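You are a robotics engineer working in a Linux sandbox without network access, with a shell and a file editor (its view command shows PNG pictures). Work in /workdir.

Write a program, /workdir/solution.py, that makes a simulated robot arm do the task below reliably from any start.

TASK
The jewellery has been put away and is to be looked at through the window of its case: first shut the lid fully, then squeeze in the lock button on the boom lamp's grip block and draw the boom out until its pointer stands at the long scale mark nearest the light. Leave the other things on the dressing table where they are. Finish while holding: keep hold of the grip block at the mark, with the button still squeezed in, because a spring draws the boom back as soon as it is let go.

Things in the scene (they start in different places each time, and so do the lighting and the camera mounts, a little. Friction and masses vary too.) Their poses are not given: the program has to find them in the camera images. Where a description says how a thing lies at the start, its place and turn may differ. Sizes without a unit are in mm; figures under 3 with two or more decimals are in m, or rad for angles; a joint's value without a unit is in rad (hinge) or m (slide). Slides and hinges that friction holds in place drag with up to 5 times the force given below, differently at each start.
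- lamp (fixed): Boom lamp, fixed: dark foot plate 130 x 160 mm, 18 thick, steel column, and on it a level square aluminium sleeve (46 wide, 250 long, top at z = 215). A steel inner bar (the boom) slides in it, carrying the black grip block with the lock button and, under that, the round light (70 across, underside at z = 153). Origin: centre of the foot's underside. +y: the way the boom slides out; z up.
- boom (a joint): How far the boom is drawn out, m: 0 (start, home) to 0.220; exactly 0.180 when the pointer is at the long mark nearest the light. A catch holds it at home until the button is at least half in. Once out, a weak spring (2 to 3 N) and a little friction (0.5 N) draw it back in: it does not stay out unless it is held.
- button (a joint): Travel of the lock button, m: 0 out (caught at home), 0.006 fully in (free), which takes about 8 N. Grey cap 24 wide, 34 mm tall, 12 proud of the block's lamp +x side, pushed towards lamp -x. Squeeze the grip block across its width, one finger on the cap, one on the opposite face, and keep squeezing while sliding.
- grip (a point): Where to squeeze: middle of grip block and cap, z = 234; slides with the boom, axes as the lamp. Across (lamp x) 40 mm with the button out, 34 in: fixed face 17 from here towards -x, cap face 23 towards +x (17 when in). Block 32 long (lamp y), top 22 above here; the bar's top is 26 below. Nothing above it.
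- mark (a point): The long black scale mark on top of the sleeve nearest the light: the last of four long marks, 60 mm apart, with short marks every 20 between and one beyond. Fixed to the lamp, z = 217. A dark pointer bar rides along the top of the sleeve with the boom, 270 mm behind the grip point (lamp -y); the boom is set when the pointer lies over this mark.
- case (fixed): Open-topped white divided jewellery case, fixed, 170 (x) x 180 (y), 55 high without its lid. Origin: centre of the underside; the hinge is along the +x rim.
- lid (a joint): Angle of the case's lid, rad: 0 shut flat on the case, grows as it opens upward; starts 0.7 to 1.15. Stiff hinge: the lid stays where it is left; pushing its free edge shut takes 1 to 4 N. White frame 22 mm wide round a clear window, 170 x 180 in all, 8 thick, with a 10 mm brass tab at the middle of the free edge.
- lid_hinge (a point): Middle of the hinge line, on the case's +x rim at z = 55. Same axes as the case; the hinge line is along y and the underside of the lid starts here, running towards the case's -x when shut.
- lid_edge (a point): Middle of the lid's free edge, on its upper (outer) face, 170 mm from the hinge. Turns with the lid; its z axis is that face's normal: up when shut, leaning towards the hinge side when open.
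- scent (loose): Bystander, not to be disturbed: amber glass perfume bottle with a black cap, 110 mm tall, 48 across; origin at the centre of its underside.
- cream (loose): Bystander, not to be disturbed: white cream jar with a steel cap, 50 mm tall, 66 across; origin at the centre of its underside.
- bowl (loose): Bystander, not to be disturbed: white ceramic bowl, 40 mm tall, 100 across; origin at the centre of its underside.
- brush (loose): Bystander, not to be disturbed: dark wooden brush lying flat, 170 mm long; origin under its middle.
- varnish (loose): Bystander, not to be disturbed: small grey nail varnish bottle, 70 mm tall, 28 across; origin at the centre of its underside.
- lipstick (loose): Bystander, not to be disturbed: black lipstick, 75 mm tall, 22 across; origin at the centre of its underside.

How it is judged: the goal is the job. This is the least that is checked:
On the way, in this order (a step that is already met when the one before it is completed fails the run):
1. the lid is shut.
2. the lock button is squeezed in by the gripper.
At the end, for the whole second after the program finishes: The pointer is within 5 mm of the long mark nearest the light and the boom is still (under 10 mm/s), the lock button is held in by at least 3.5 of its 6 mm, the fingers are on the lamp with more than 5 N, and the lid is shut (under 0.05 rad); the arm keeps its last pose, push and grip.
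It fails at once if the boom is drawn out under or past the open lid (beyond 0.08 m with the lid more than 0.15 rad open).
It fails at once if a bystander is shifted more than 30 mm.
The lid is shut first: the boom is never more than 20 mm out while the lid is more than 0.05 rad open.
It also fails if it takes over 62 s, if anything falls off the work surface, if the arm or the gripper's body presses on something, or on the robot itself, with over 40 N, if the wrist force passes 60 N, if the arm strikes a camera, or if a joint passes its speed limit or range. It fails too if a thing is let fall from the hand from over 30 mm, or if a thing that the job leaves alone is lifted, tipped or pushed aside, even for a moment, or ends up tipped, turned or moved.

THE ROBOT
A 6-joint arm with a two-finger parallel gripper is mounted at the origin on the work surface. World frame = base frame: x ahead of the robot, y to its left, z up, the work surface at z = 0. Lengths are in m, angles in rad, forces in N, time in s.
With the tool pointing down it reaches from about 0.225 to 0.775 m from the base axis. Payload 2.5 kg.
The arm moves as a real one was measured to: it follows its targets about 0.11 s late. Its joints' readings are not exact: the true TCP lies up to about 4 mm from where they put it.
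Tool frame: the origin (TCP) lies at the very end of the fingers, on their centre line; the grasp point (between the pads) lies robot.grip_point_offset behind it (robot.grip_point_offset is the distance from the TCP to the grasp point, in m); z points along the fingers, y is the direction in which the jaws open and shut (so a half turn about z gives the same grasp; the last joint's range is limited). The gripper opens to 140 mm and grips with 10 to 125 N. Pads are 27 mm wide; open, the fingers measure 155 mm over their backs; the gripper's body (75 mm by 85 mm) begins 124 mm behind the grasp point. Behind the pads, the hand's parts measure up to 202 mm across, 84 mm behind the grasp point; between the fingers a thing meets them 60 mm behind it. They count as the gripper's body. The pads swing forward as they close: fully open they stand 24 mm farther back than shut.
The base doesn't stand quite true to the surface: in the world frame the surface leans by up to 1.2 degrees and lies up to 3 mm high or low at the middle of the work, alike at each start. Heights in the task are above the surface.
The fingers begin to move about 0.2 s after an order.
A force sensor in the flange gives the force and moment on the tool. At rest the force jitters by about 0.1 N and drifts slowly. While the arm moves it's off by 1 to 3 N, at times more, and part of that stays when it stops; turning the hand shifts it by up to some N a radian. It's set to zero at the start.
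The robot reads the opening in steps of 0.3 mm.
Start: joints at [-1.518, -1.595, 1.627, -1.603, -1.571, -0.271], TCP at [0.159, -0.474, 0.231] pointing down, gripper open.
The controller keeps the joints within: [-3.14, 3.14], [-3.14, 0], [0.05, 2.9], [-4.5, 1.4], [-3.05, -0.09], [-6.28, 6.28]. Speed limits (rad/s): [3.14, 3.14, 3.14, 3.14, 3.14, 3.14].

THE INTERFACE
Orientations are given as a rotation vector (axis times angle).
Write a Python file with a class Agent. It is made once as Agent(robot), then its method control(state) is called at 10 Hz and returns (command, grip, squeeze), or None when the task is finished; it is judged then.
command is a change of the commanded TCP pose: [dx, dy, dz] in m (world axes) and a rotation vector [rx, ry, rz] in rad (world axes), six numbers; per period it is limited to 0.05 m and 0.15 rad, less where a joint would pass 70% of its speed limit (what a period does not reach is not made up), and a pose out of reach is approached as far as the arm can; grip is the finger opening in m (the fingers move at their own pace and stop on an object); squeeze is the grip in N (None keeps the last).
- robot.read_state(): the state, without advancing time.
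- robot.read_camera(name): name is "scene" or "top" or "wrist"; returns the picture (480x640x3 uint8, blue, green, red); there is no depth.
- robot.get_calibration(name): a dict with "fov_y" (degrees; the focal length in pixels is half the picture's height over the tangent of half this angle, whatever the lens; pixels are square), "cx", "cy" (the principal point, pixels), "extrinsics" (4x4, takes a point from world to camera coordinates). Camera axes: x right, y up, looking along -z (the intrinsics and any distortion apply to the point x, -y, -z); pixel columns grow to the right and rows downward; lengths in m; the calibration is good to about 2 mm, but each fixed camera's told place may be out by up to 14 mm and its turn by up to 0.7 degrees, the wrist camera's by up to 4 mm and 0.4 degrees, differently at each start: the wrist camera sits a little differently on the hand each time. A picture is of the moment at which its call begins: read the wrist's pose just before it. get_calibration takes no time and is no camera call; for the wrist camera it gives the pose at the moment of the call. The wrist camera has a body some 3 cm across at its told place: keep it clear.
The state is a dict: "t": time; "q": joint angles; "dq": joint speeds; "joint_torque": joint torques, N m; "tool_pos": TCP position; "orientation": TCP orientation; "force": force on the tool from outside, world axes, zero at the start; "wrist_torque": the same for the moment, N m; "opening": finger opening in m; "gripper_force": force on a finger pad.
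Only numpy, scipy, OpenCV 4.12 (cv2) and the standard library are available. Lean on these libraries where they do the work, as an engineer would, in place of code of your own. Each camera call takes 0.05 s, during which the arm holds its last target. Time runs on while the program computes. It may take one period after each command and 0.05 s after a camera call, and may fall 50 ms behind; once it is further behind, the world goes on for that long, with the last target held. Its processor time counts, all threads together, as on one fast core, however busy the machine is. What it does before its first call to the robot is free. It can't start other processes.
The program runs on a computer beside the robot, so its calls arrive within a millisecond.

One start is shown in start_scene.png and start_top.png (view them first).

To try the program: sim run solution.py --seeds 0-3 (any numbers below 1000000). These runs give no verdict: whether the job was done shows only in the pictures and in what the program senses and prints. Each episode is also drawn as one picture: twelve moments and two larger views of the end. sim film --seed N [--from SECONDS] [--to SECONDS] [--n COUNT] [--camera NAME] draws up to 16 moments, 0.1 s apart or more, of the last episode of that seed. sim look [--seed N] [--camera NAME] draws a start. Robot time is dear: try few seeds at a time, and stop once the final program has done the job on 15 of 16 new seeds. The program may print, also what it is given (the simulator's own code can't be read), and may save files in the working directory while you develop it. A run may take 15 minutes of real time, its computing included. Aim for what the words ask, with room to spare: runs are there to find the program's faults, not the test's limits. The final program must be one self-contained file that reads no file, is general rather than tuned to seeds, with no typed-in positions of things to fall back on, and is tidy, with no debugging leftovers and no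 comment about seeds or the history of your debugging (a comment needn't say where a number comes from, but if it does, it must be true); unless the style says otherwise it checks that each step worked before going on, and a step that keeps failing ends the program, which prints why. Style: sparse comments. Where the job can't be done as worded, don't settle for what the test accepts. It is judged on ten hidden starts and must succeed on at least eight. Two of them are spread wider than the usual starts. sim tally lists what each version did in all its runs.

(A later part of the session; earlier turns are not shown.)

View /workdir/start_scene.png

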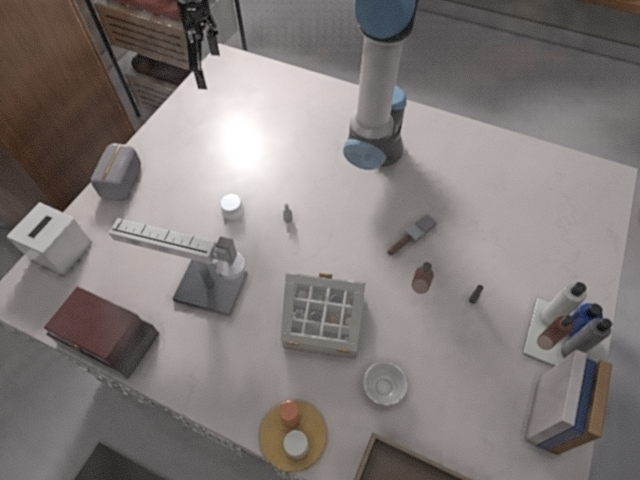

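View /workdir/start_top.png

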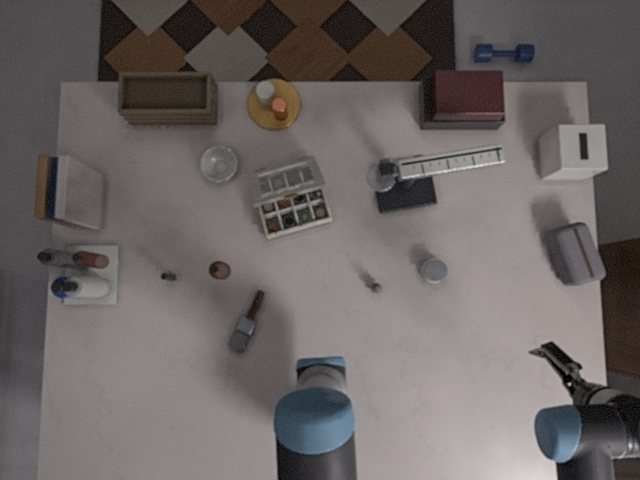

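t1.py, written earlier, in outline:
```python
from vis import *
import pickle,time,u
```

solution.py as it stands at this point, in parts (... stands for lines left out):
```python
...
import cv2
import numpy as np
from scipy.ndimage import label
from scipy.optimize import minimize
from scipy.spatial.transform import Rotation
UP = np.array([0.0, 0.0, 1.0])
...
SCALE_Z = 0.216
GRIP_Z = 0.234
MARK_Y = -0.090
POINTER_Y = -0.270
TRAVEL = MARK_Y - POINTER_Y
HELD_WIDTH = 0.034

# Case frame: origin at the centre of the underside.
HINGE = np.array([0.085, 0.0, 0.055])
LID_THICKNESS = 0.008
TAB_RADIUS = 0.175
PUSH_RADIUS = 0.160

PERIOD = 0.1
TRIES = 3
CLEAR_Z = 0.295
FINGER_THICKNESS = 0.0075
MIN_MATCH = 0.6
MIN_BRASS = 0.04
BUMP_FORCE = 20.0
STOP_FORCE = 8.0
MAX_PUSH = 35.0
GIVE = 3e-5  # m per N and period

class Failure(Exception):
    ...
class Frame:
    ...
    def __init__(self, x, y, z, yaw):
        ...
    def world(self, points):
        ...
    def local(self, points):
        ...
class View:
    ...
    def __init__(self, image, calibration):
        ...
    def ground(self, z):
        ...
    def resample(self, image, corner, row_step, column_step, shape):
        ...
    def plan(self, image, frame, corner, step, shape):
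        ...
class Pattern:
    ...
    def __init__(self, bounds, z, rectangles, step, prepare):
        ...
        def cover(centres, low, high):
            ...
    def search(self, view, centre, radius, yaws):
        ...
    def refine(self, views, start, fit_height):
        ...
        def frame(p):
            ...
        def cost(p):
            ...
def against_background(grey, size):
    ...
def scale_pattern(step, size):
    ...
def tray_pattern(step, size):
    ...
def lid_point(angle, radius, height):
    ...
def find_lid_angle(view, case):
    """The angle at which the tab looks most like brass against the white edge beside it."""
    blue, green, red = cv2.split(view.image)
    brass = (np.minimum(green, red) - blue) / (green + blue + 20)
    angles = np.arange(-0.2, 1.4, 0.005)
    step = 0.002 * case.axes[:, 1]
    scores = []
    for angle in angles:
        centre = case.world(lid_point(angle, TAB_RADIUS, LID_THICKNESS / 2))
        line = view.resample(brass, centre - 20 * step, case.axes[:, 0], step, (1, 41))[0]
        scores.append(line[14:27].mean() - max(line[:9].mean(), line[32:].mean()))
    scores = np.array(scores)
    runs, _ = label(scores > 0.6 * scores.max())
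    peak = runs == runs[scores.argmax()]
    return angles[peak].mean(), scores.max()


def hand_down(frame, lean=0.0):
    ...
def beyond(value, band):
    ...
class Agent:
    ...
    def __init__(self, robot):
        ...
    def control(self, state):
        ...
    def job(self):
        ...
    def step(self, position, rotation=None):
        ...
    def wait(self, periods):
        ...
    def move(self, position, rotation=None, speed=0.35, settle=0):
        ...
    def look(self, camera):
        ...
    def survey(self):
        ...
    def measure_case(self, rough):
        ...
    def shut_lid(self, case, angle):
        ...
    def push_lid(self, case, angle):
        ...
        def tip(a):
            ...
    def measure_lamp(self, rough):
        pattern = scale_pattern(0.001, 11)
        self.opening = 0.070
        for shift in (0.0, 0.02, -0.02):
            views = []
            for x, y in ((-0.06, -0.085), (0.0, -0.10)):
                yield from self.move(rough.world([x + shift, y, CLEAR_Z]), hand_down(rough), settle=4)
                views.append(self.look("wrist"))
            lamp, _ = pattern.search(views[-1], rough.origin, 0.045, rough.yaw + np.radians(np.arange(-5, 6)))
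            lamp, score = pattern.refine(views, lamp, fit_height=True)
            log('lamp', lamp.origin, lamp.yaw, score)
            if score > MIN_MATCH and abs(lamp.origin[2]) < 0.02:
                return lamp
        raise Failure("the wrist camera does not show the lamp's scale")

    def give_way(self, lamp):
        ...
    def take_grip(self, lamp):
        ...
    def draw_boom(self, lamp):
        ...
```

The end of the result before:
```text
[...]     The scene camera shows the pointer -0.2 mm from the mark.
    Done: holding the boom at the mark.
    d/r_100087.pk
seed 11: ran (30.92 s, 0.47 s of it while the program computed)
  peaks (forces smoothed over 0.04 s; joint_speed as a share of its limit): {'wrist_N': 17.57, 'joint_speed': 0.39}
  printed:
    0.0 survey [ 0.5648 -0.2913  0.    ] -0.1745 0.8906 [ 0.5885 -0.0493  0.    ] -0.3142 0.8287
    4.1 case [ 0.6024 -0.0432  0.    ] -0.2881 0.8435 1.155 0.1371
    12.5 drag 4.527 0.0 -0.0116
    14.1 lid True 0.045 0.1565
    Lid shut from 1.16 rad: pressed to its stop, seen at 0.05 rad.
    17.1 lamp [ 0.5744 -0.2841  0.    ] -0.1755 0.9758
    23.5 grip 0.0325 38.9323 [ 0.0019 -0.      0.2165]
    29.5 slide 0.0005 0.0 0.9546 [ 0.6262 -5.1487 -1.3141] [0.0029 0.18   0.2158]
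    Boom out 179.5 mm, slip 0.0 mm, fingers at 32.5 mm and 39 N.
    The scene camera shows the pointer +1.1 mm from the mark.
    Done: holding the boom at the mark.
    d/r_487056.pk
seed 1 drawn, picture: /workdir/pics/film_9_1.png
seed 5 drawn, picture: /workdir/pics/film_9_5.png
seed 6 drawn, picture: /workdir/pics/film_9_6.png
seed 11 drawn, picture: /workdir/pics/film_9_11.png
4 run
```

```bash
cd /workdir; cat > t3.py <<'E'
from work import *
import pickle,sys,u
R=[]
for f in sys.argv[1:]:
    L=pickle.load(open(f'd/r_{f}.pk','rb'))
    lg={a[0]:a[1:] for t,a in L['log']}
    C=Frame(*lg['case'][0],lg['case'][1]);lamp=Frame(*lg['lamp'][0],lg['lamp'][1])
    V=[View(d[1],d[2]) for d in L['img']]
    row=[]
    for i in (1,2):
        p=V[i].plan(V[i].image,C,[-.13,-.12,.055],.0005,(480,480))
        cv2.rectangle(p,(60,90),(420,430),(0,0,255));row.append(p)
    row.append(cv2.resize(V[-1].plan(V[-1].image,lamp,[-.04,-.2,.216],.0004,(200,480)),(480,200)));row[-1]=np.vstack([row[-1],cv2.resize(V[-2].image[180:355,190:490],(480,280))])
    R.append(np.hstack(row))
    td=[t for t,a in L['log'] if a[0]=='drag'][0]
    print([(round(s['tool_pos'][2]*1e3,1),round(s['force'][2],1)) for s,_,_ in L['st'] if td-.7<s['t']<td+.35])
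cv2.imwrite('b.png',np.vstack(R).astype('u1'))
E
python3 t3.py 573392 340642 100087 487056 | sed 's/np.float64//g'; sim film --seed 6 --from 9 --to 13 --n 6 --camera wrist
```

View /workdir/b.png

```text
[((65.7), (3.0)), ((65.2), (2.8)), ((64.8), (3.0)), ((64.3), (2.9)), ((63.8), (2.8)), ((63.5), (10.6)), ((63.3), (19.1)), ((64.4), (-1.1)), ((72.9), (-1.4)), ((91.1), (-0.0))]
[((65.7), (4.8)), ((65.3), (4.5)), ((64.8), (4.1)), ((64.3), (4.8)), ((63.8), (4.7)), ((63.3), (4.8)), ((63.1), (13.4)), ((64.2), (-0.9)), ((72.8), (-2.1)), ((91.0), (-1.7))]
[((65.5), (4.5)), ((65.0), (4.8)), ((64.5), (4.2)), ((64.0), (4.7)), ((63.5), (4.7)), ((63.2), (11.1)), ((63.0), (18.4)), ((64.1), (-0.6)), ((72.6), (-1.1)), ((90.9), (0.4))]
[((64.7), (5.8)), ((64.3), (6.1)), ((63.8), (5.7)), ((63.3), (6.1)), ((62.8), (6.0)), ((62.3), (9.2)), ((62.2), (16.2)), ((63.2), (-0.9)), ((71.6), (-3.5)), ((89.9), (-1.1))]
picture: /workdir/pics/part_0_6.png
```

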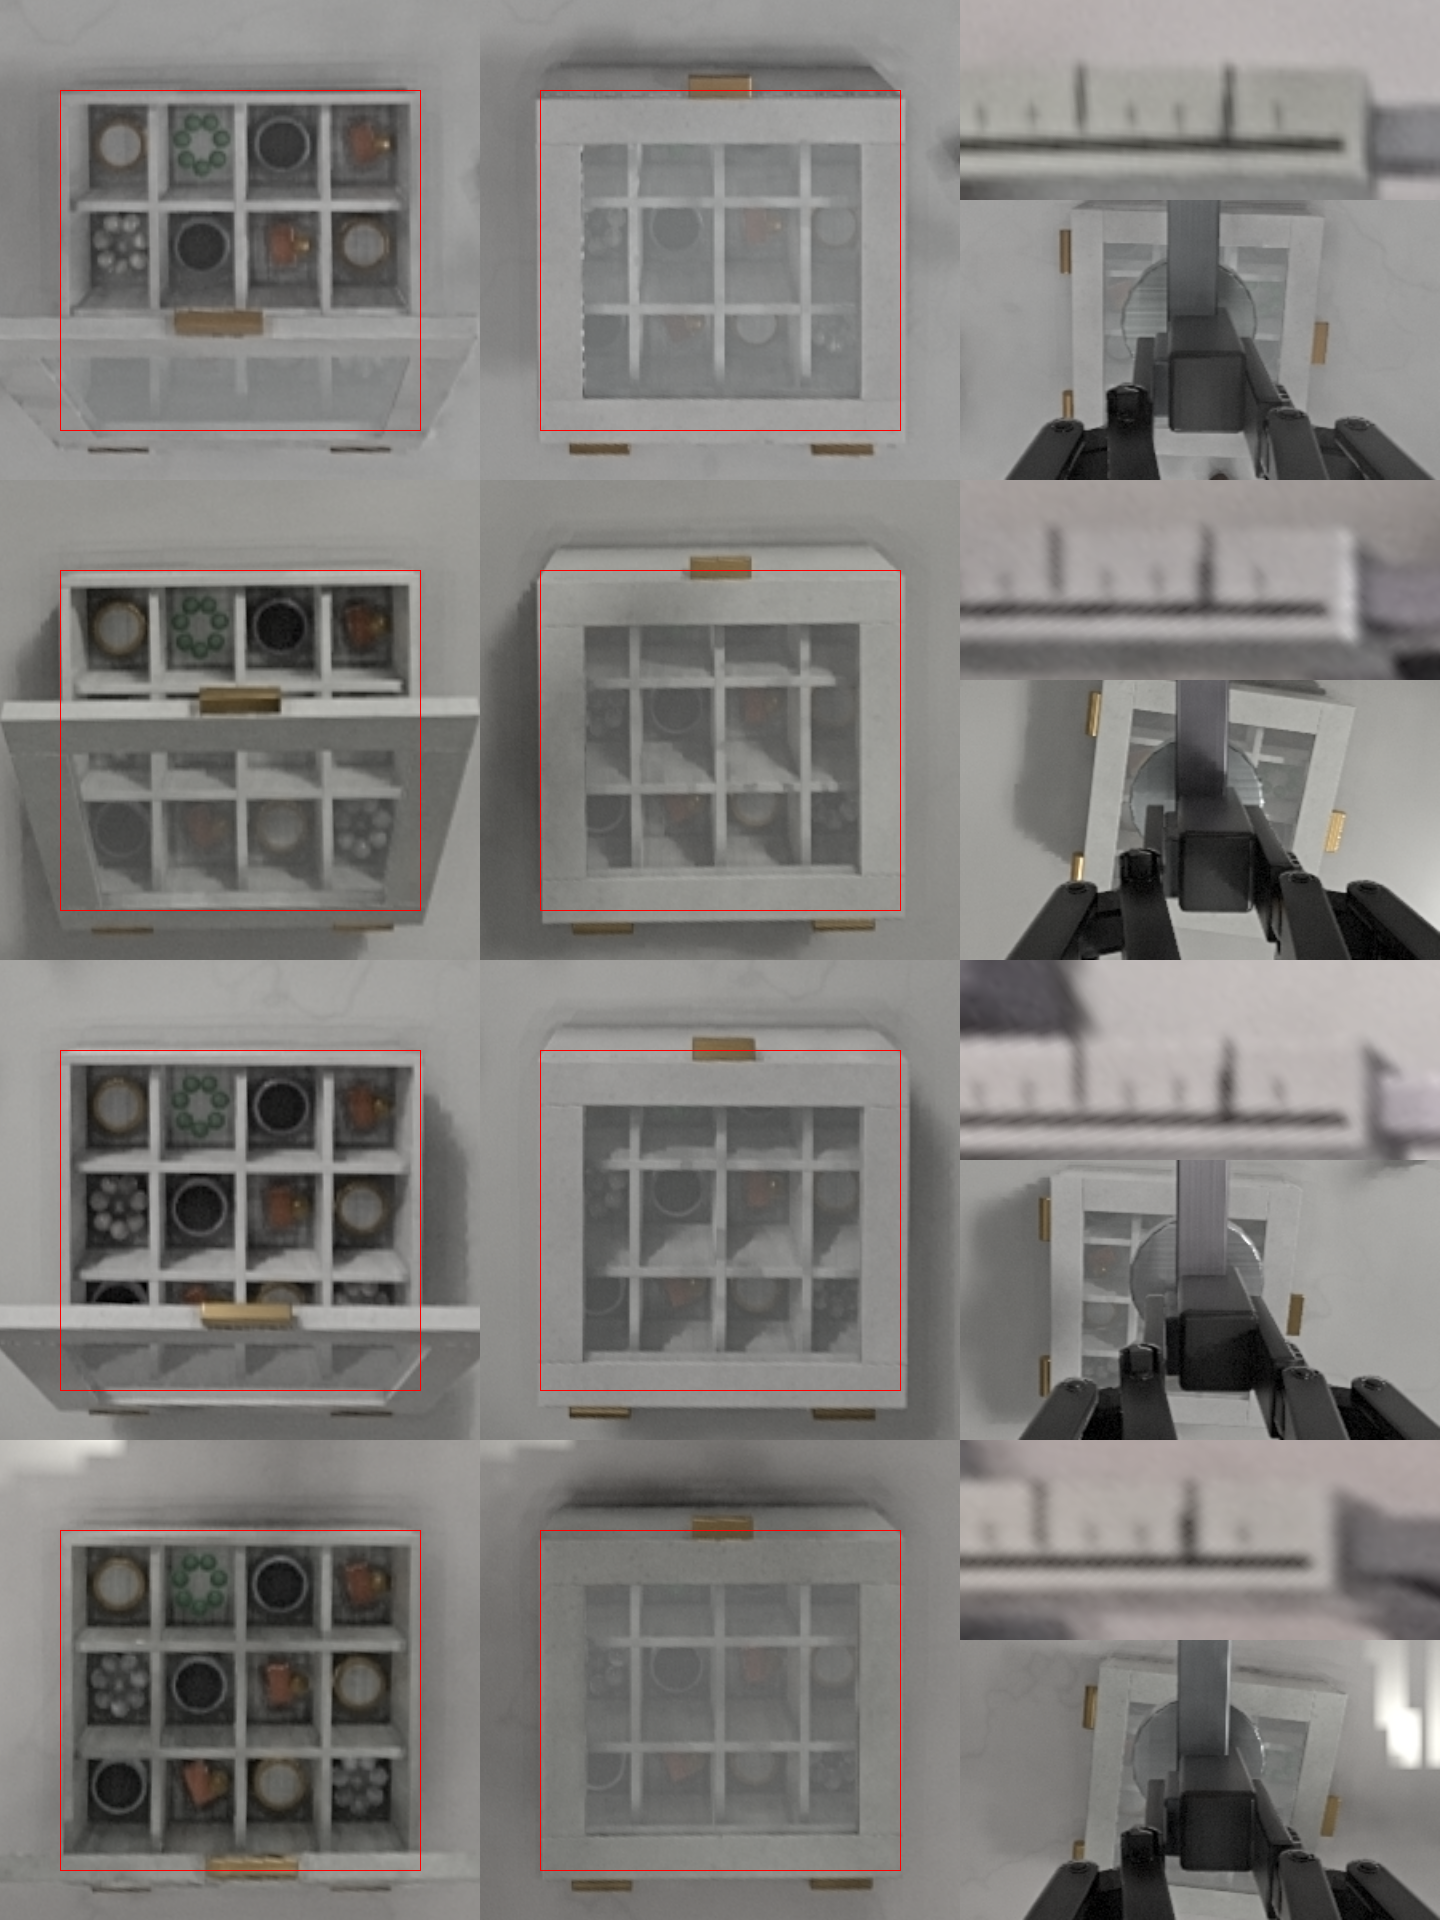

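```bash
cd /workdir; python3 - <<'E'
s=open('work.py').read()
def rep(a,b):
    global s
    assert a in s,a
    s=s.replace(a,b)
rep("TAB_RADIUS = 0.175\n","TAB_RADIUS = 0.174\nTAB_HEIGHT = 0.006\n")
rep("TAB_RADIUS, LID_THICKNESS / 2","TAB_RADIUS, TAB_HEIGHT")
rep("MIN_MATCH = 0.6","MIN_MATCH = 0.55")
rep('''        return abs(self.state["opening"] - HELD_WIDTH + 0.001) < 0.002 and self.state["gripper_force"] > SQUEEZE / 2
''','''        """Squeezed pads give, so the opening reads a little under the block's width."""
        return (HELD_WIDTH - 0.004 < self.state["opening"] < HELD_WIDTH
                and self.state["gripper_force"] > SQUEEZE / 2)
''')
rep('''        for self.opening in np.r_[np.arange(0.060, 0.026, -0.001), np.full(10, 0.02)]:
''','''        for opening in np.r_[np.arange(0.060, 0.026, -0.001), np.full(10, 0.02)]:
            self.opening = opening
''')
rep("distance, guarded=True)","distance)")
rep('''            if guarded and (np.linalg.norm(self.force()) > MAX_PULL or not self.button_is_in()):
''','''            resistance = -np.sign(distance) * self.force() @ lamp.axes[:, 1]
            if resistance > MAX_PULL or not self.button_is_in():
''')
rep(", guarded=False","")
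open('work.py','w').write(s)
open('solution.py','w').write(''.join(l for l in s.splitlines(True) if not l.strip().startswith('log(')))
t=s.replace("lean = np.clip((np.hypot(*tip(angle)[:2]) - 0.72) / 0.3, 0, 0.3)","lean = 0.3")
t=t.replace("            log('lamp',","            self.n=getattr(self,'n',0)+1; lamp=Frame(*lamp.world([0,0.031,0] if self.n==1 else [0.006,0.004,0.004]),lamp.yaw+(0.02 if self.n>1 else 0))\n            log('lamp',")
open('dev.py','w').write(t+open('hook.py').read())
E
sim run dev.py --seeds 11
for s in $(seq 20 49); do sim look --seed $s --camera top; done | awk '{print $2}' > looks.txt
cat > t4.py <<'E'
from solution import *
from t1 import draw,D
out=[]
for f in open('looks.txt').read().split():
    im=cv2.imread(f);v=View(im,D[0][2]);yaws=np.radians(np.arange(-80,81,2))
    L,s=scale_pattern(.003,7).search(v,v.ground(SCALE_Z),.6,yaws)
    C,s2=tray_pattern(.004,25).search(v,L.world([0,.26,0]),.14,yaws)
    a,s3=find_lid_angle(v,C)
    print(L.origin[:2].round(3),round(L.yaw,2),round(s,2),C.origin[:2].round(3),round(C.yaw,2),round(s2,2),round(a,2),L.local(C.origin)[:2].round(3))
    out.append(draw(im,D[0][2],L,C,a)[80:310,220:610])
cv2.imwrite('a.png',np.vstack([np.hstack(out[i:i+5]) for i in range(0,30,5)]))
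E
python3 t4.py
```

View /workdir/a.png

```text
seed 11: ran (39.46 s, 0.46 s of it while the program computed)
  peaks (forces smoothed over 0.04 s; joint_speed as a share of its limit): {'wrist_N': 18.64, 'joint_speed': 0.39}
  printed:
    0.0 survey [ 0.5648 -0.2913  0.    ] -0.1745 0.8906 [ 0.5885 -0.0493  0.    ] -0.3142 0.8287
    4.1 case [ 0.6024 -0.0432  0.    ] -0.2881 0.8435 1.145 0.1399
    12.2 drag 4.6298 0.3 -0.0033
    13.8 lid True 0.0125 0.1548
    Lid shut from 1.15 rad: pressed to its stop, seen at 0.01 rad.
    16.8 lamp [ 0.5798 -0.2534 -0.0004] -0.1751 0.9755
    23.5 grip 0.02 0.0 [0.     0.     0.2152]
    The button is not in: the fingers stand at 20.0 mm.
    25.7 lamp [ 0.5813 -0.2809  0.0037] -0.155 0.942
    32.0 grip 0.0325 39.0171 [-0.0039 -0.      0.2163]
    38.1 slide 0.0005 0.0 0.9336 [ 0.999  -3.5804 -0.377 ] [0.0001 0.18   0.2151]
    Boom out 179.5 mm, slip 0.0 mm, fingers at 32.5 mm and 40 N.
    The scene camera shows the pointer +0.7 mm from the mark.
    Done: holding the boom at the mark.
    d/r_487056.pk
seed 11 drawn, picture: /workdir/pics/film_10_11.png
1 run
[ 0.535 -0.133] -0.28 0.9 [0.589 0.066] -0.1 0.85 1.0 [-0.003  0.207]
[ 0.576 -0.102] 0.1 0.88 [0.557 0.144] 0.0 0.84 1.13 [0.007 0.247]
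[ 0.623 -0.283] 0.0 0.9 [ 0.62  -0.035] 0.1 0.86 0.74 [-0.003  0.248]
[ 0.661 -0.16 ] 0.1 0.9 [0.643 0.071] 0.03 0.84 1.0 [0.006 0.232]
[ 0.503 -0.171] -0.24 0.89 [0.557 0.046] -0.35 0.85 1.03 [0.    0.224]
[ 0.589 -0.311] 0.17 0.86 [ 0.544 -0.112] 0.21 0.86 0.75 [-0.01   0.204]
[ 0.497 -0.184] -0.1 0.88 [0.528 0.033] -0.21 0.91 0.93 [0.008 0.219]
[ 0.611 -0.197] 0.21 0.85 [0.576 0.031] 0.1 0.85 0.83 [0.013 0.23 ]
[ 0.545 -0.149] 0.14 0.91 [0.499 0.056] 0.28 0.84 0.94 [-0.017  0.209]
[ 0.603 -0.214] 0.21 0.86 [ 0.55  -0.012] 0.17 0.85 0.72 [-0.01   0.208]
[ 0.501 -0.119] -0.03 0.88 [0.512 0.121] -0.14 0.86 0.9 [0.002 0.24 ]
[ 0.536 -0.145] 0.24 0.83 [0.483 0.048] 0.17 0.83 1.15 [-0.004  0.2  ]
[ 0.679 -0.143] 0.21 0.87 [0.641 0.099] 0.24 0.84 1.05 [0.013 0.244]
[ 0.641 -0.198] 0.1 0.88 [0.617 0.025] 0.1 0.83 0.81 [0.    0.224]
[ 0.639 -0.164] 0.35 0.88 [0.558 0.048] 0.49 0.92 0.94 [-0.003  0.227]
[ 0.481 -0.355] -0.28 0.84 [ 0.524 -0.149] -0.17 0.87 1.08 [-0.015  0.21 ]
[ 0.536 -0.204] 0.21 0.9 [0.489 0.015] 0.31 0.88 0.81 [-0.     0.224]
[ 0.596 -0.161] -0.1 0.87 [0.603 0.061] -0.21 0.88 0.8 [-0.016  0.221]
[ 0.621 -0.176] -0.1 0.92 [0.655 0.026] -0.1 0.81 0.9 [0.012 0.204]
[ 0.562 -0.113] 0.14 0.88 [0.534 0.112] 0.03 0.84 1.1 [0.005 0.227]
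[ 0.552 -0.185] -0.21 0.94 [0.604 0.045] -0.24 0.81 0.99 [0.003 0.236]
[ 0.615 -0.252] 0.24 0.93 [ 0.57  -0.032] 0.28 0.86 0.84 [0.009 0.224]
[ 0.613 -0.287] -0.21 0.87 [ 0.642 -0.046] -0.1 0.87 0.78 [-0.022  0.242]
[ 0.629 -0.167] 0.52 0.89 [0.522 0.025] 0.42 0.88 0.88 [0.004 0.219]
[ 0.578 -0.195] 0.07 0.9 [0.548 0.036] 0.0 0.86 1.01 [-0.014  0.233]
[ 0.549 -0.351] 0.21 0.91 [ 0.492 -0.118] 0.24 0.89 0.91 [-0.007  0.24 ]
[ 0.583 -0.258] -0.07 0.93 [ 0.613 -0.054] 0.0 0.75 0.91 [0.016 0.205]
[ 0.641 -0.1  ] 0.31 0.92 [0.583 0.108] 0.42 0.87 0.95 [0.009 0.217]
[ 0.558 -0.167] 0.17 0.92 [0.52 0.07] 0.17 0.86 1.07 [0.004 0.24 ]
[ 0.579 -0.174] -0.1 0.91 [0.601 0.024] 0.03 0.85 0.93 [0.    0.199]
```

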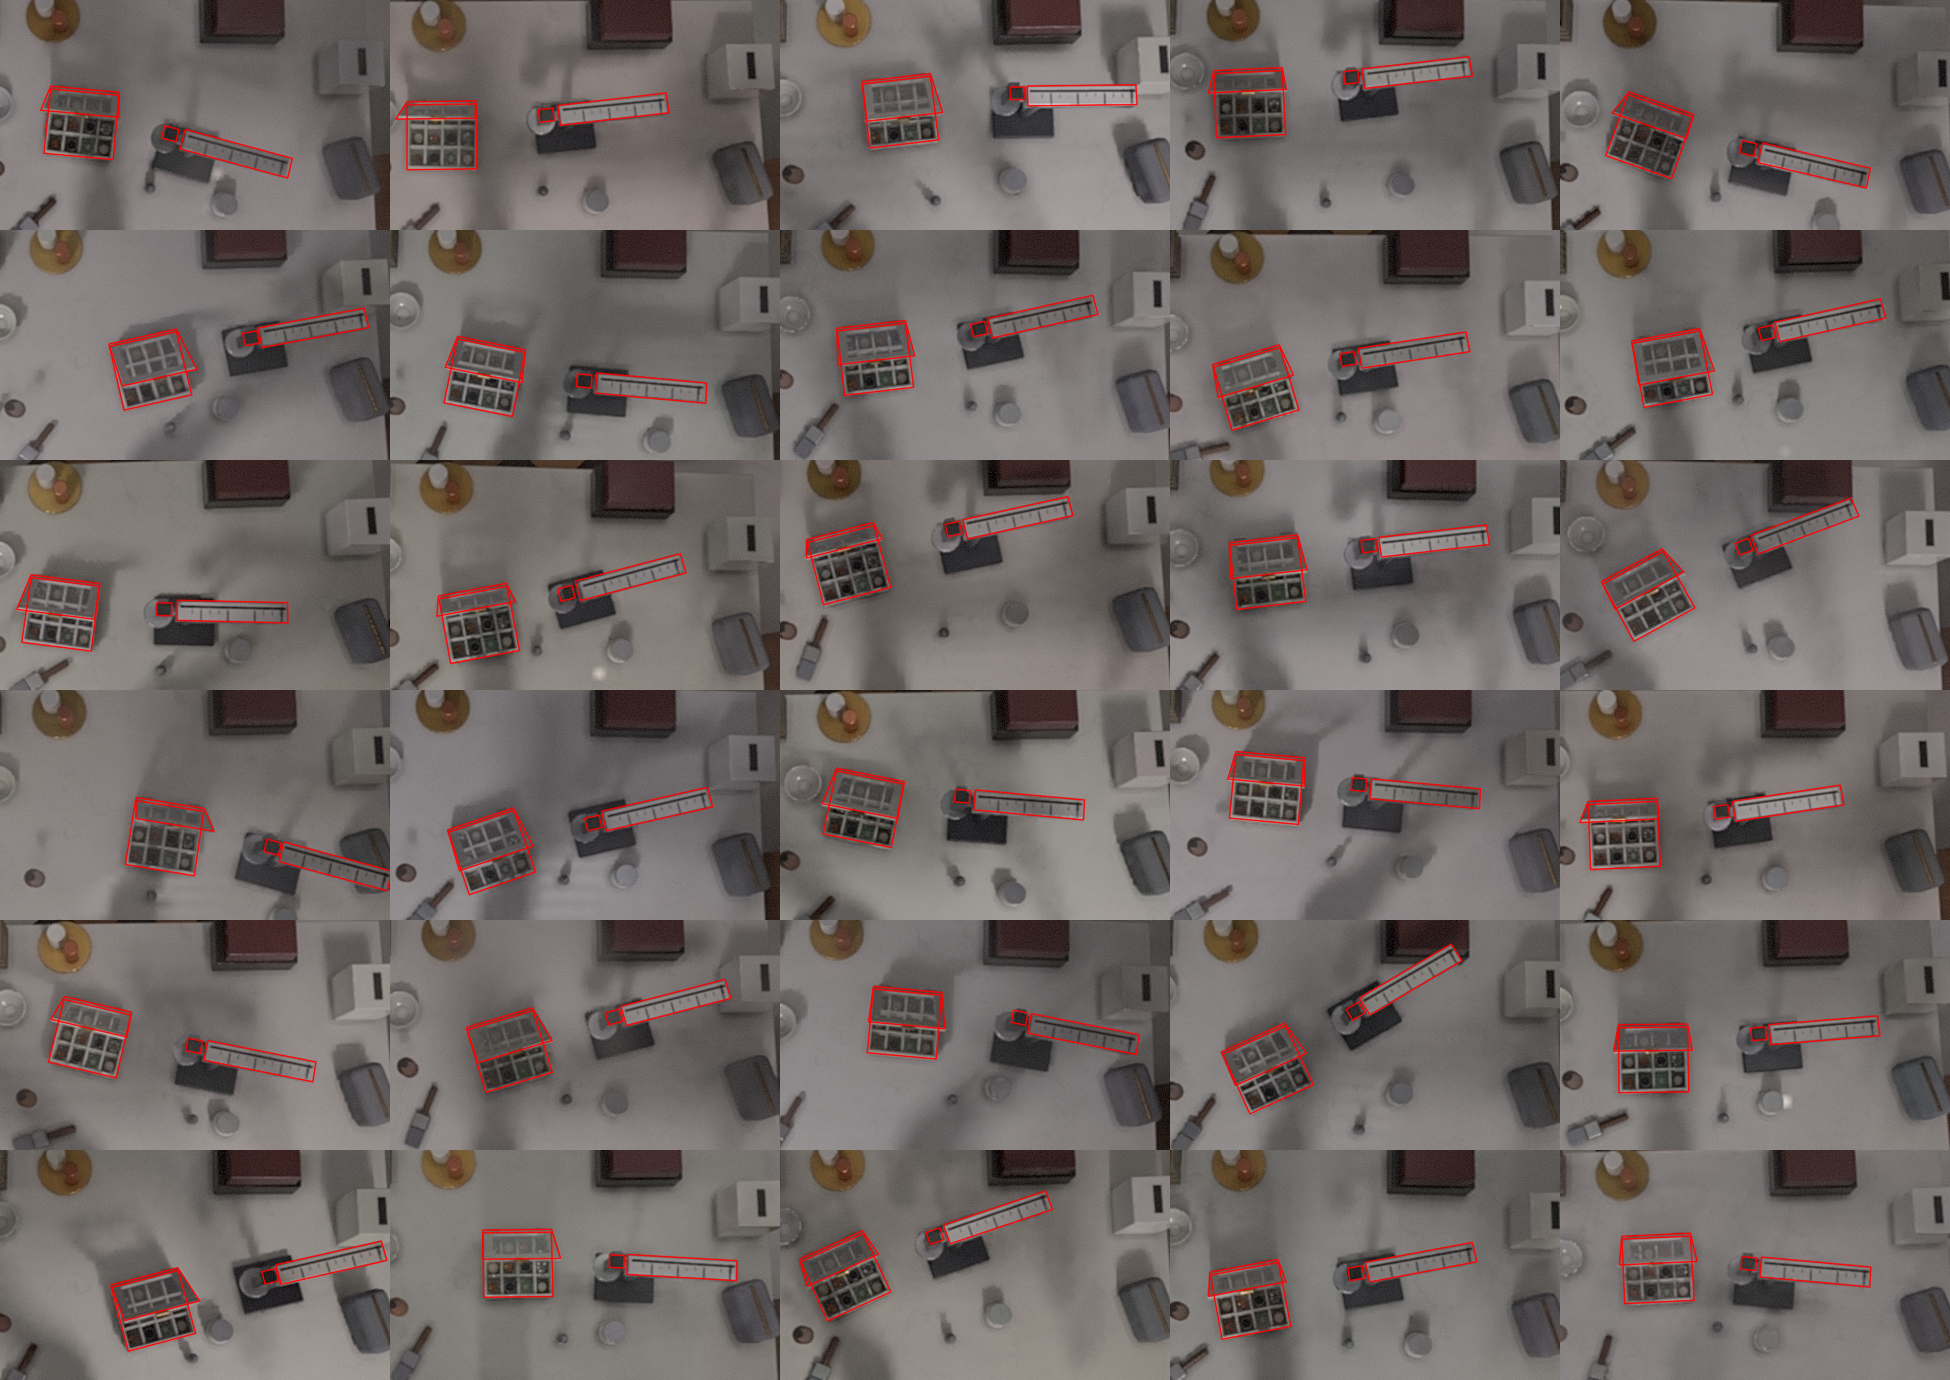

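```bash
cd /workdir; sim run solution.py --seeds 100-107
```

```bash
cd /workdir; cat solution.py
```

```text
seed 100: ran (31.32 s, 0.47 s of it while the program computed)
  peaks (forces smoothed over 0.04 s; joint_speed as a share of its limit): {'wrist_N': 16.81, 'joint_speed': 0.36}
  printed:
    Lid shut from 1.02 rad: pressed to its stop, seen at -0.00 rad.
    Boom out 179.6 mm, slip 0.0 mm, fingers at 32.5 mm and 39 N.
    The scene camera shows the pointer +0.6 mm from the mark.
    Done: holding the boom at the mark.
seed 101: ran (30.25 s, 0.5 s of it while the program computed)
  peaks (forces smoothed over 0.04 s; joint_speed as a share of its limit): {'wrist_N': 24.23, 'joint_speed': 0.36}
  printed:
    Lid shut from 1.16 rad: pressed to its stop, seen at 0.03 rad.
    Boom out 179.6 mm, slip 0.0 mm, fingers at 32.5 mm and 39 N.
    The scene camera shows the pointer +0.6 mm from the mark.
    Done: holding the boom at the mark.
seed 102: ran (31.62 s, 0.47 s of it while the program computed)
  peaks (forces smoothed over 0.04 s; joint_speed as a share of its limit): {'wrist_N': 19.81, 'joint_speed': 0.38}
  printed:
    Lid shut from 1.16 rad: pressed to its stop, seen at -0.02 rad.
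    Boom out 179.5 mm, slip 0.0 mm, fingers at 32.5 mm and 39 N.
    The scene camera shows the pointer -0.4 mm from the mark.
    Done: holding the boom at the mark.
seed 103: ran (30.38 s, 0.43 s of it while the program computed)
  peaks (forces smoothed over 0.04 s; joint_speed as a share of its limit): {'wrist_N': 13.14, 'joint_speed': 0.36}
  printed:
    Lid shut from 1.03 rad: pressed to its stop, seen at -0.02 rad.
    Boom out 179.3 mm, slip 0.3 mm, fingers at 32.5 mm and 39 N.
    The scene camera shows the pointer -0.1 mm from the mark.
    Done: holding the boom at the mark.
seed 104: ran (30.61 s, 0.46 s of it while the program computed)
  peaks (forces smoothed over 0.04 s; joint_speed as a share of its limit): {'wrist_N': 17.96, 'joint_speed': 0.4}
  printed:
    Lid shut from 1.00 rad: pressed to its stop, seen at 0.00 rad.
    Boom out 179.5 mm, slip 0.0 mm, fingers at 32.5 mm and 39 N.
    The scene camera shows the pointer +1.5 mm from the mark.
    Done: holding the boom at the mark.
seed 105: ran (30.81 s, 0.46 s of it while the program computed)
  peaks (forces smoothed over 0.04 s; joint_speed as a share of its limit): {'wrist_N': 17.15, 'joint_speed': 0.39}
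  printed:
    Lid shut from 0.99 rad: pressed to its stop, seen at -0.02 rad.
    Boom out 179.2 mm, slip 0.3 mm, fingers at 32.5 mm and 40 N.
    The scene camera shows the pointer -0.3 mm from the mark.
    Done: holding the boom at the mark.
seed 106: ran (30.42 s, 0.47 s of it while the program computed)
  peaks (forces smoothed over 0.04 s; joint_speed as a share of its limit): {'wrist_N': 21.54, 'joint_speed': 0.39}
  printed:
    Lid shut from 0.87 rad: pressed to its stop, seen at 0.01 rad.
    Boom out 179.0 mm, slip 0.5 mm, fingers at 32.5 mm and 39 N.
    The scene camera shows the pointer +1.4 mm from the mark.
    Done: holding the boom at the mark.
seed 107: ran (29.29 s, 0.44 s of it while the program computed)
  peaks (forces smoothed over 0.04 s; joint_speed as a share of its limit): {'wrist_N': 15.73, 'joint_speed': 0.37}
  printed:
    Lid shut from 0.80 rad: pressed to its stop, seen at -0.01 rad.
    Boom out 179.8 mm, slip -0.3 mm, fingers at 32.5 mm and 39 N.
    The scene camera shows the pointer +0.5 mm from the mark.
    Done: holding the boom at the mark.
seed 100 drawn, picture: /workdir/pics/film_18_100.png
seed 101 drawn, picture: /workdir/pics/film_18_101.png
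seed 102 drawn, picture: /workdir/pics/film_18_102.png
seed 103 drawn, picture: /workdir/pics/film_18_103.png
seed 104 drawn, picture: /workdir/pics/film_18_104.png
seed 105 drawn, picture: /workdir/pics/film_18_105.png
seed 106 drawn, picture: /workdir/pics/film_18_106.png
seed 107 drawn, picture: /workdir/pics/film_18_107.png
8 run
```

```text
"""Shut the jewellery case's lid, then unlock the lamp's boom and hold it out at the mark."""
import cv2
import numpy as np
from scipy.ndimage import label
from scipy.optimize import minimize
from scipy.spatial.transform import Rotation

UP = np.array([0.0, 0.0, 1.0])

# Lamp frame: the lamp's axes, origin on the surface under the grip point with the boom at home.
SCALE_Z = 0.216
GRIP_Z = 0.234
MARK_Y = -0.090
POINTER_Y = -0.270
TRAVEL = MARK_Y - POINTER_Y
BLOCK_TOP_Z = 0.256
POINTER_Z = 0.218
HELD_WIDTH = 0.034

# Case frame: origin at the centre of the underside.
HINGE = np.array([0.085, 0.0, 0.055])
LID_THICKNESS = 0.008
TAB_RADIUS = 0.174
TAB_HEIGHT = 0.006
PUSH_RADIUS = 0.160

PERIOD = 0.1
TRIES = 3
CLEAR_Z = 0.295  # the fingers pass over the lamp and the open lid
LOOK_REACH = 0.75
FINGER_THICKNESS = 0.0075
MIN_MATCH = 0.55
MIN_BRASS = 0.04
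BUMP_FORCE = 20.0
STOP_FORCE = 8.0  # over the hinge's drag
MAX_PUSH = 38.0
MAX_PULL = 25.0
SQUEEZE = 40.0
GIVE = 3e-5  # m per N and period


class Failure(Exception):
    pass


class Frame:
    """An upright frame standing on the surface."""

    def __init__(self, x, y, z, yaw):
        self.origin = np.array([x, y, z])
        self.yaw = yaw
        c, s = np.cos(yaw), np.sin(yaw)
        self.axes = np.array([[c, -s, 0], [s, c, 0], [0, 0, 1]])

    def world(self, points):
        return self.origin + np.asarray(points) @ self.axes.T

    def local(self, points):
        return (np.asarray(points) - self.origin) @ self.axes


class View:
    """A picture and its projection."""

    def __init__(self, image, calibration):
        self.image = image.astype(np.float32)
        self.grey = cv2.cvtColor(self.image, cv2.COLOR_BGR2GRAY)
        f = image.shape[0] / 2 / np.tan(np.radians(calibration["fov_y"]) / 2)
        lens = np.array([[f, 0, calibration["cx"]], [0, f, calibration["cy"]], [0, 0, 1]])
        self.projection = lens @ np.diag([1, -1, -1]) @ np.asarray(calibration["extrinsics"])[:3]

    def ground(self, z):
        """The place on the surface under what the middle of the picture shows at a height."""
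        middle = [self.grey.shape[1] / 2, self.grey.shape[0] / 2, 1]
        x, y, w = np.linalg.solve(self.projection @ [[1, 0, 0], [0, 1, 0], [0, 0, z], [0, 0, 1]], middle)
        return np.array([x / w, y / w, 0])

    def resample(self, image, corner, row_step, column_step, shape):
        """Sample an image of this view on a flat grid of world points."""
        grid = np.vstack([np.column_stack([column_step, row_step, corner]), [0, 0, 1]])
        return cv2.warpPerspective(image, self.projection @ grid, (shape[1], shape[0]),
                                   flags=cv2.INTER_LINEAR | cv2.WARP_INVERSE_MAP,
                                   borderMode=cv2.BORDER_REPLICATE)

    def plan(self, image, frame, corner, step, shape):
        """A level patch seen from above: rows along the frame's x, columns along its y."""
        return self.resample(image, frame.world(corner), step * frame.axes[:, 0],
                             step * frame.axes[:, 1], shape)


class Pattern:
    """A level pattern of dark rectangles (x0, x1, y0, y1) by which a thing is recognised."""

    def __init__(self, bounds, z, rectangles, step, prepare):
        self.corner = np.array([bounds[0], bounds[2], z])
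        self.step = step
        self.prepare = prepare
        xs, ys = np.arange(*bounds[:2], step), np.arange(*bounds[2:], step)

        def cover(centres, low, high):
            return np.clip((np.minimum(centres + step / 2, high)
                            - np.maximum(centres - step / 2, low)) / step, 0, 1)

        dark = np.max([np.outer(cover(xs, *r[:2]), cover(ys, *r[2:])) for r in rectangles], axis=0)
        self.template = cv2.GaussianBlur(1 - dark.astype(np.float32), (0, 0), 0.8)

    def search(self, view, centre, radius, yaws):
        """The best match within a radius of a place, and its correlation."""
        image = self.prepare(view.grey)
        margin = int(radius / self.step)
        shift = np.array([1, 1, 0]) * margin * self.step
        shape = np.add(self.template.shape, 2 * margin)
        matches = []
        for yaw in yaws:
            frame = Frame(*centre, yaw)
            plan = view.plan(image, frame, self.corner - shift, self.step, shape)
            _, score, _, (column, row) = cv2.minMaxLoc(
                cv2.matchTemplate(plan, self.template, cv2.TM_CCOEFF_NORMED))
            matches.append((Frame(*frame.world(np.array([row, column, 0]) * self.step - shift), yaw), score))
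        return max(matches, key=lambda match: match[1])

    def refine(self, view, start, fit_height):
        image = self.prepare(view.grey)
        template = (self.template - self.template.mean()) / self.template.std()
        units = np.array([0.001, 0.001, 0.002 * fit_height, 0.005])

        def frame(p):
            return Frame(*(np.r_[start.origin, start.yaw] + p * units))

        def cost(p):
            plan = view.plan(image, frame(p), self.corner, self.step, template.shape)
            return -(plan * template).mean() / (plan.std() + 1e-6)

        best = minimize(cost, np.zeros(4), method="Nelder-Mead",
                        options=dict(initial_simplex=np.vstack([np.zeros(4), 1.5 * np.eye(4)]),
                                     xatol=0.05, fatol=1e-4, maxfev=400))
        return frame(best.x), -best.fun


def against_background(grey, size):
    """Brightness as a share of the local background, which leaves only small dark features."""
    kernel = cv2.getStructuringElement(cv2.MORPH_ELLIPSE, (size, size))
    return grey / (cv2.morphologyEx(grey, cv2.MORPH_CLOSE, kernel) + 10)


def scale_pattern(step, size):
    slot = (0.0075, 0.0125, -0.279, -0.043)
    long_marks = [(-0.022, 0.004, y - 0.0015, y + 0.0015) for y in MARK_Y - 0.06 * np.arange(4)]
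    short_marks = [(-0.006, 0.004, y - 0.0008, y + 0.0008) for y in MARK_Y - 0.02 * np.arange(-1, 9)]
    return Pattern((-0.020, 0.020, -0.286, -0.036), SCALE_Z, [slot] + long_marks + short_marks, step,
                   lambda grey: against_background(grey, size))


def tray_pattern(step, size):
    """The front row of compartments, which the open lid never hides."""
    cells = [(-0.080, -0.030, y - 0.019, y + 0.019) for y in 0.0435 * np.arange(-1.5, 2)]
    return Pattern((-0.115, -0.024, -0.120, 0.120), HINGE[2], cells, step,
                   lambda grey: against_background(grey, size))


def lid_point(angle, radius, height):
    """A point of the lid in the case frame, by distance from the hinge and height over the underside."""
    c, s = np.cos(angle), np.sin(angle)
    return HINGE + radius * np.array([-c, 0, s]) + height * np.array([s, 0, c])


def find_lid_angle(view, case):
    """The angle at which the tab looks most like brass against the white edge beside it."""
    blue, green, red = cv2.split(view.image)
    brass = (np.minimum(green, red) - blue) / (green + blue + 20)
    angles = np.arange(-0.2, 1.4, 0.005)
    step = 0.002 * case.axes[:, 1]
    scores = []
    for angle in angles:
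        centre = case.world(lid_point(angle, TAB_RADIUS, TAB_HEIGHT))
        line = view.resample(brass, centre - 20 * step, case.axes[:, 0], step, (1, 41))[0]
        scores.append(line[14:27].mean() - max(line[:9].mean(), line[32:].mean()))
    scores = np.array(scores)
    runs, _ = label(scores > 0.6 * scores.max())
    peak = runs == runs[scores.argmax()]
    return angles[peak].mean(), scores.max()


def read_pointer(view, lamp):
    """How far the pointer stands past the mark in a fixed camera, or None if the scale is hidden."""
    pattern = scale_pattern(0.002, 7)
    seen, _ = pattern.search(view, lamp.origin, 0.03, lamp.yaw + np.radians([-1, 0, 1]))
    seen, score = pattern.refine(view, seen, fit_height=True)
    ys = np.arange(-0.015, 0.015, 0.0005)

    def strip(y):
        return view.plan(view.grey, seen, [-0.006, y + ys[0], POINTER_Z], 0.0005, (20, len(ys))).mean(axis=0)

    shade = 1 - strip(MARK_Y) / strip(MARK_Y - 0.06)
    covered = shade.min() > 0.1 or max(shade[0], shade[-1]) > 0.2
    if score < MIN_MATCH or covered or shade.max() < 0.1:
        return None
    return np.average(ys, weights=np.maximum(shade - shade.max() / 2, 0))


def hand_down(frame, lean=0.0):
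    """Fingers down, jaws along the frame's x, camera on its -y side; lean turns the fingers towards +x."""
    down = Rotation.from_matrix([[0, -1, 0], [-1, 0, 0], [0, 0, -1]])
    return Rotation.from_matrix(frame.axes) * Rotation.from_euler("y", -lean) * down


def ease(periods):
    u = np.linspace(0, 1, periods + 1)
    return u * u * (3 - 2 * u)


class Agent:
    """The steps are generators that yield one pose change per control period."""

    def __init__(self, robot):
        self.robot = robot
        self.state = robot.read_state()
        self.position = np.array(self.state["tool_pos"])
        self.rotation = Rotation.from_rotvec(self.state["orientation"])
        self.free_force = np.zeros(3)
        self.opening = 0.0
        self.steps = self.job()

    def control(self, state):
        self.state = state
        try:
            return next(self.steps), self.opening, SQUEEZE
        except StopIteration:
            print("Done: holding the boom at the mark.")
        except Failure as failure:
            print(f"Stopped: {failure}.")
        return None

    def job(self):
        lamp, case = yield from self.survey()
        yield from self.rise()
        case, angle = yield from self.measure_case(case)
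        yield from self.shut_lid(case, angle)
        for _ in range(TRIES):
            lamp = yield from self.measure_lamp(lamp)
            if (yield from self.take_grip(lamp)) and (yield from self.draw_boom(lamp)):
                self.check_pointer(lamp)
                return
            self.opening = 0.08
            yield from self.wait(8)
            yield from self.rise()
        raise Failure("the boom could not be unlocked and drawn to the mark")

    # Motion and sensing

    def step(self, position, rotation=None):
        rotation = self.rotation if rotation is None else rotation
        change = np.r_[position - self.position, (rotation * self.rotation.inv()).as_rotvec()]
        self.position, self.rotation = position, rotation
        return change

    def wait(self, periods):
        for _ in range(periods):
            yield np.zeros(6)

    def move(self, position, rotation=None, speed=0.35):
        start, start_rotation = self.position, self.rotation
        way = position - start
        length = np.linalg.norm(way)
        turn = np.zeros(3) if rotation is None else (rotation * start_rotation.inv()).as_rotvec()
        duration = 1.5 * max(length / speed, np.linalg.norm(turn), 0.3)
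        for share in ease(int(duration / PERIOD) + 1)[1:]:
            if -self.state["force"] @ way > BUMP_FORCE * length:
                raise Failure("the hand met something on its way")
            yield self.step(start + share * way, Rotation.from_rotvec(share * turn) * start_rotation)

    def settle(self):
        """Come to rest in free air, check the arrival and zero the force."""
        yield from self.wait(4)
        if np.linalg.norm(self.state["tool_pos"] - self.position) > 0.005:
            raise Failure("the arm does not reach its goal")
        self.free_force = np.array(self.state["force"])

    def rise(self, z=CLEAR_Z):
        yield from self.move(np.r_[self.position[:2], z])

    def force(self):
        return self.state["force"] - self.free_force

    def look(self, camera):
        calibration = self.robot.get_calibration(camera)
        return View(self.robot.read_camera(camera), calibration)

    def look_from(self, frame, place):
        goal = frame.world(place)
        goal[:2] *= min(1, LOOK_REACH / np.hypot(*goal[:2]))
        yield from self.move(goal, hand_down(frame))
        yield from self.settle()
        return self.look("wrist")

    def survey(self):
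        """Rough places of the lamp, and of the case that its boom points at, from the top camera."""
        yaws = np.radians(np.arange(-80, 81, 2))
        for _ in range(TRIES):
            view = self.look("top")
            lamp, lamp_score = scale_pattern(0.003, 7).search(view, view.ground(SCALE_Z), 0.6, yaws)
            ahead = lamp.world([0, TRAVEL + 0.08, 0])
            case, case_score = tray_pattern(0.004, 25).search(view, ahead, 0.14, yaws)
            if min(lamp_score, case_score) > MIN_MATCH:
                return lamp, case
            yield from self.wait(3)
        raise Failure("the top camera does not show the lamp and the case")

    # The lid

    def measure_case(self, rough):
        pattern = tray_pattern(0.0015, 45)
        yaws = rough.yaw + np.radians(np.arange(-12, 13, 2))
        for x in (-0.11, -0.15, -0.07):
            view = yield from self.look_from(rough, [x, 0.085, CLEAR_Z])
            case, _ = pattern.search(view, rough.origin, 0.07, yaws)
            case, score = pattern.refine(view, case, fit_height=False)
            angle, contrast = find_lid_angle(view, case)
            if score > MIN_MATCH and contrast > MIN_BRASS:
                return case, angle
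        raise Failure("the wrist camera does not show the case and its lid")

    def shut_lid(self, case, angle):
        for attempt in range(TRIES):
            met_stop = yield from self.push_lid(case, angle + 0.17)
            yield from self.rise(self.position[2] + 0.08)
            view = yield from self.look_from(case, [-0.2 + 0.03 * attempt, 0.06, 0.2])
            seen, contrast = find_lid_angle(view, case)
            yield from self.rise()
            if met_stop and contrast > MIN_BRASS and seen < 0.08:
                print(f"Lid shut from {angle:.2f} rad: pressed to its stop, seen at {seen:.2f} rad.")
                return
        raise Failure("the lid does not shut")

    def push_lid(self, case, angle):
        """Push the lid's frame along its arc with the shut fingers; true if it met the case."""
        def tip(a):
            return case.world(lid_point(a, PUSH_RADIUS, LID_THICKNESS) + [FINGER_THICKNESS, 0, 0])

        # Leaning the fingers outwards extends the reach.
        lean = np.clip((np.hypot(*tip(angle)[:2]) - 0.72) / 0.3, 0, 0.3)
        yield from self.move(tip(angle) + 0.045 * UP, hand_down(case, lean))
        yield from self.move(tip(angle), speed=0.15)
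        yield from self.settle()
        drags = []
        while angle > -0.12:
            push = self.force() @ case.axes @ [np.sin(angle), 0, np.cos(angle)]
            if angle > 0.08:
                drags.append(push)
            if push > MAX_PUSH or (angle <= 0.08 and push > np.median(drags[-8:]) + STOP_FORCE):
                return angle < 0.05
            angle -= np.clip(0.2 * (angle - 0.05), 0.003, 0.04)
            yield self.step(tip(angle))
        return False

    # The boom

    def measure_lamp(self, rough):
        pattern = scale_pattern(0.001, 11)
        yaws = rough.yaw + np.radians(np.arange(-5, 6))
        self.opening = 0.14
        for x in (0.0, -0.03, 0.03):
            view = yield from self.look_from(rough, [x, -0.1, CLEAR_Z])
            lamp, _ = pattern.search(view, rough.origin, 0.045, yaws)
            lamp, score = pattern.refine(view, lamp, fit_height=True)
            if score > MIN_MATCH and abs(lamp.origin[2]) < 0.02:
                return lamp
        raise Failure("the wrist camera does not show the lamp's scale")

    def comply(self, lamp, advance=0.0):
        """One step along the boom, giving way to forces across it."""
        force = self.force() @ lamp.axes
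        x, _, z = np.clip(GIVE * (force - np.clip(force, -1.5, 1.5)), -0.001, 0.001)
        return self.step(self.position + lamp.axes @ [x, advance, z])

    def button_is_in(self):
        """Squeezed pads give, so the opening reads a little under the block's width."""
        return (HELD_WIDTH - 0.004 < self.state["opening"] < HELD_WIDTH
                and self.state["gripper_force"] > SQUEEZE / 2)

    def take_grip(self, lamp):
        grip = lamp.world([0, 0, GRIP_Z - self.robot.grip_point_offset])
        self.opening = 0.08
        yield from self.move(np.r_[grip[:2], CLEAR_Z], hand_down(lamp))
        yield from self.move(grip, speed=0.12)
        yield from self.settle()
        for opening in np.r_[np.arange(0.060, 0.026, -0.001), np.full(10, 0.02)]:
            self.opening = opening
            yield self.comply(lamp)
        if not self.button_is_in():
            print(f"The button is not in: the fingers stand at {1000 * self.state['opening']:.1f} mm.")
        return self.button_is_in()

    def slide(self, lamp, distance):
        """Move the held boom; false if it resists or the grip is lost."""
        for advance in np.r_[np.diff(distance * ease(4 + int(abs(distance) / 0.0035))), np.zeros(5)]:
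            resistance = -np.sign(distance) * self.force() @ lamp.axes[:, 1]
            if resistance > MAX_PULL or not self.button_is_in():
                return False
            yield self.comply(lamp, advance)
        return True

    def block_picture(self, lamp, margin):
        """A strip along the grip block in 0.25 mm steps, fixed to the hand."""
        hand = Frame(*self.state["tool_pos"], lamp.yaw)
        view = self.look("wrist")
        corner = [-0.010, -0.035 - margin, BLOCK_TOP_Z - GRIP_Z + self.robot.grip_point_offset]
        return view.plan(view.grey, hand, corner, 0.00025, (56, 240 + round(2 * margin / 0.00025)))

    def draw_boom(self, lamp):
        """Draw the boom out by the hand's travel from home, less what the block slips in the fingers."""
        along = lamp.axes[:, 1]
        home = self.state["tool_pos"] @ along
        block = self.block_picture(lamp, 0)
        remaining = TRAVEL
        for _ in range(1 + TRIES):
            if not (yield from self.slide(lamp, remaining)):
                break
            match = cv2.matchTemplate(self.block_picture(lamp, 0.01), block, cv2.TM_CCOEFF_NORMED)[0]
            slip = 0.01 - 0.00025 * match.argmax()
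            remaining = TRAVEL - (self.state["tool_pos"] @ along - home - slip)
            if match.max() < MIN_MATCH:
                break
            if abs(remaining) < 0.001:
                print(f"Boom out {1000 * (TRAVEL - remaining):.1f} mm, slip {1000 * slip:.1f} mm, "
                      f"fingers at {1000 * self.state['opening']:.1f} mm and {self.state['gripper_force']:.0f} N.")
                return True
        print("The boom stuck or slipped; taking it home.")
        yield from self.slide(lamp, home - self.position @ along)
        return False

    def check_pointer(self, lamp):
        for camera in ("scene", "top"):
            offset = read_pointer(self.look(camera), lamp)
            if offset is not None:
                print(f"The {camera} camera shows the pointer {1000 * offset:+.1f} mm from the mark.")
                if abs(offset) > 0.004:
                    raise Failure("the pointer is not at the mark")
                return
        print("The arm hides the pointer from the fixed cameras.")
```

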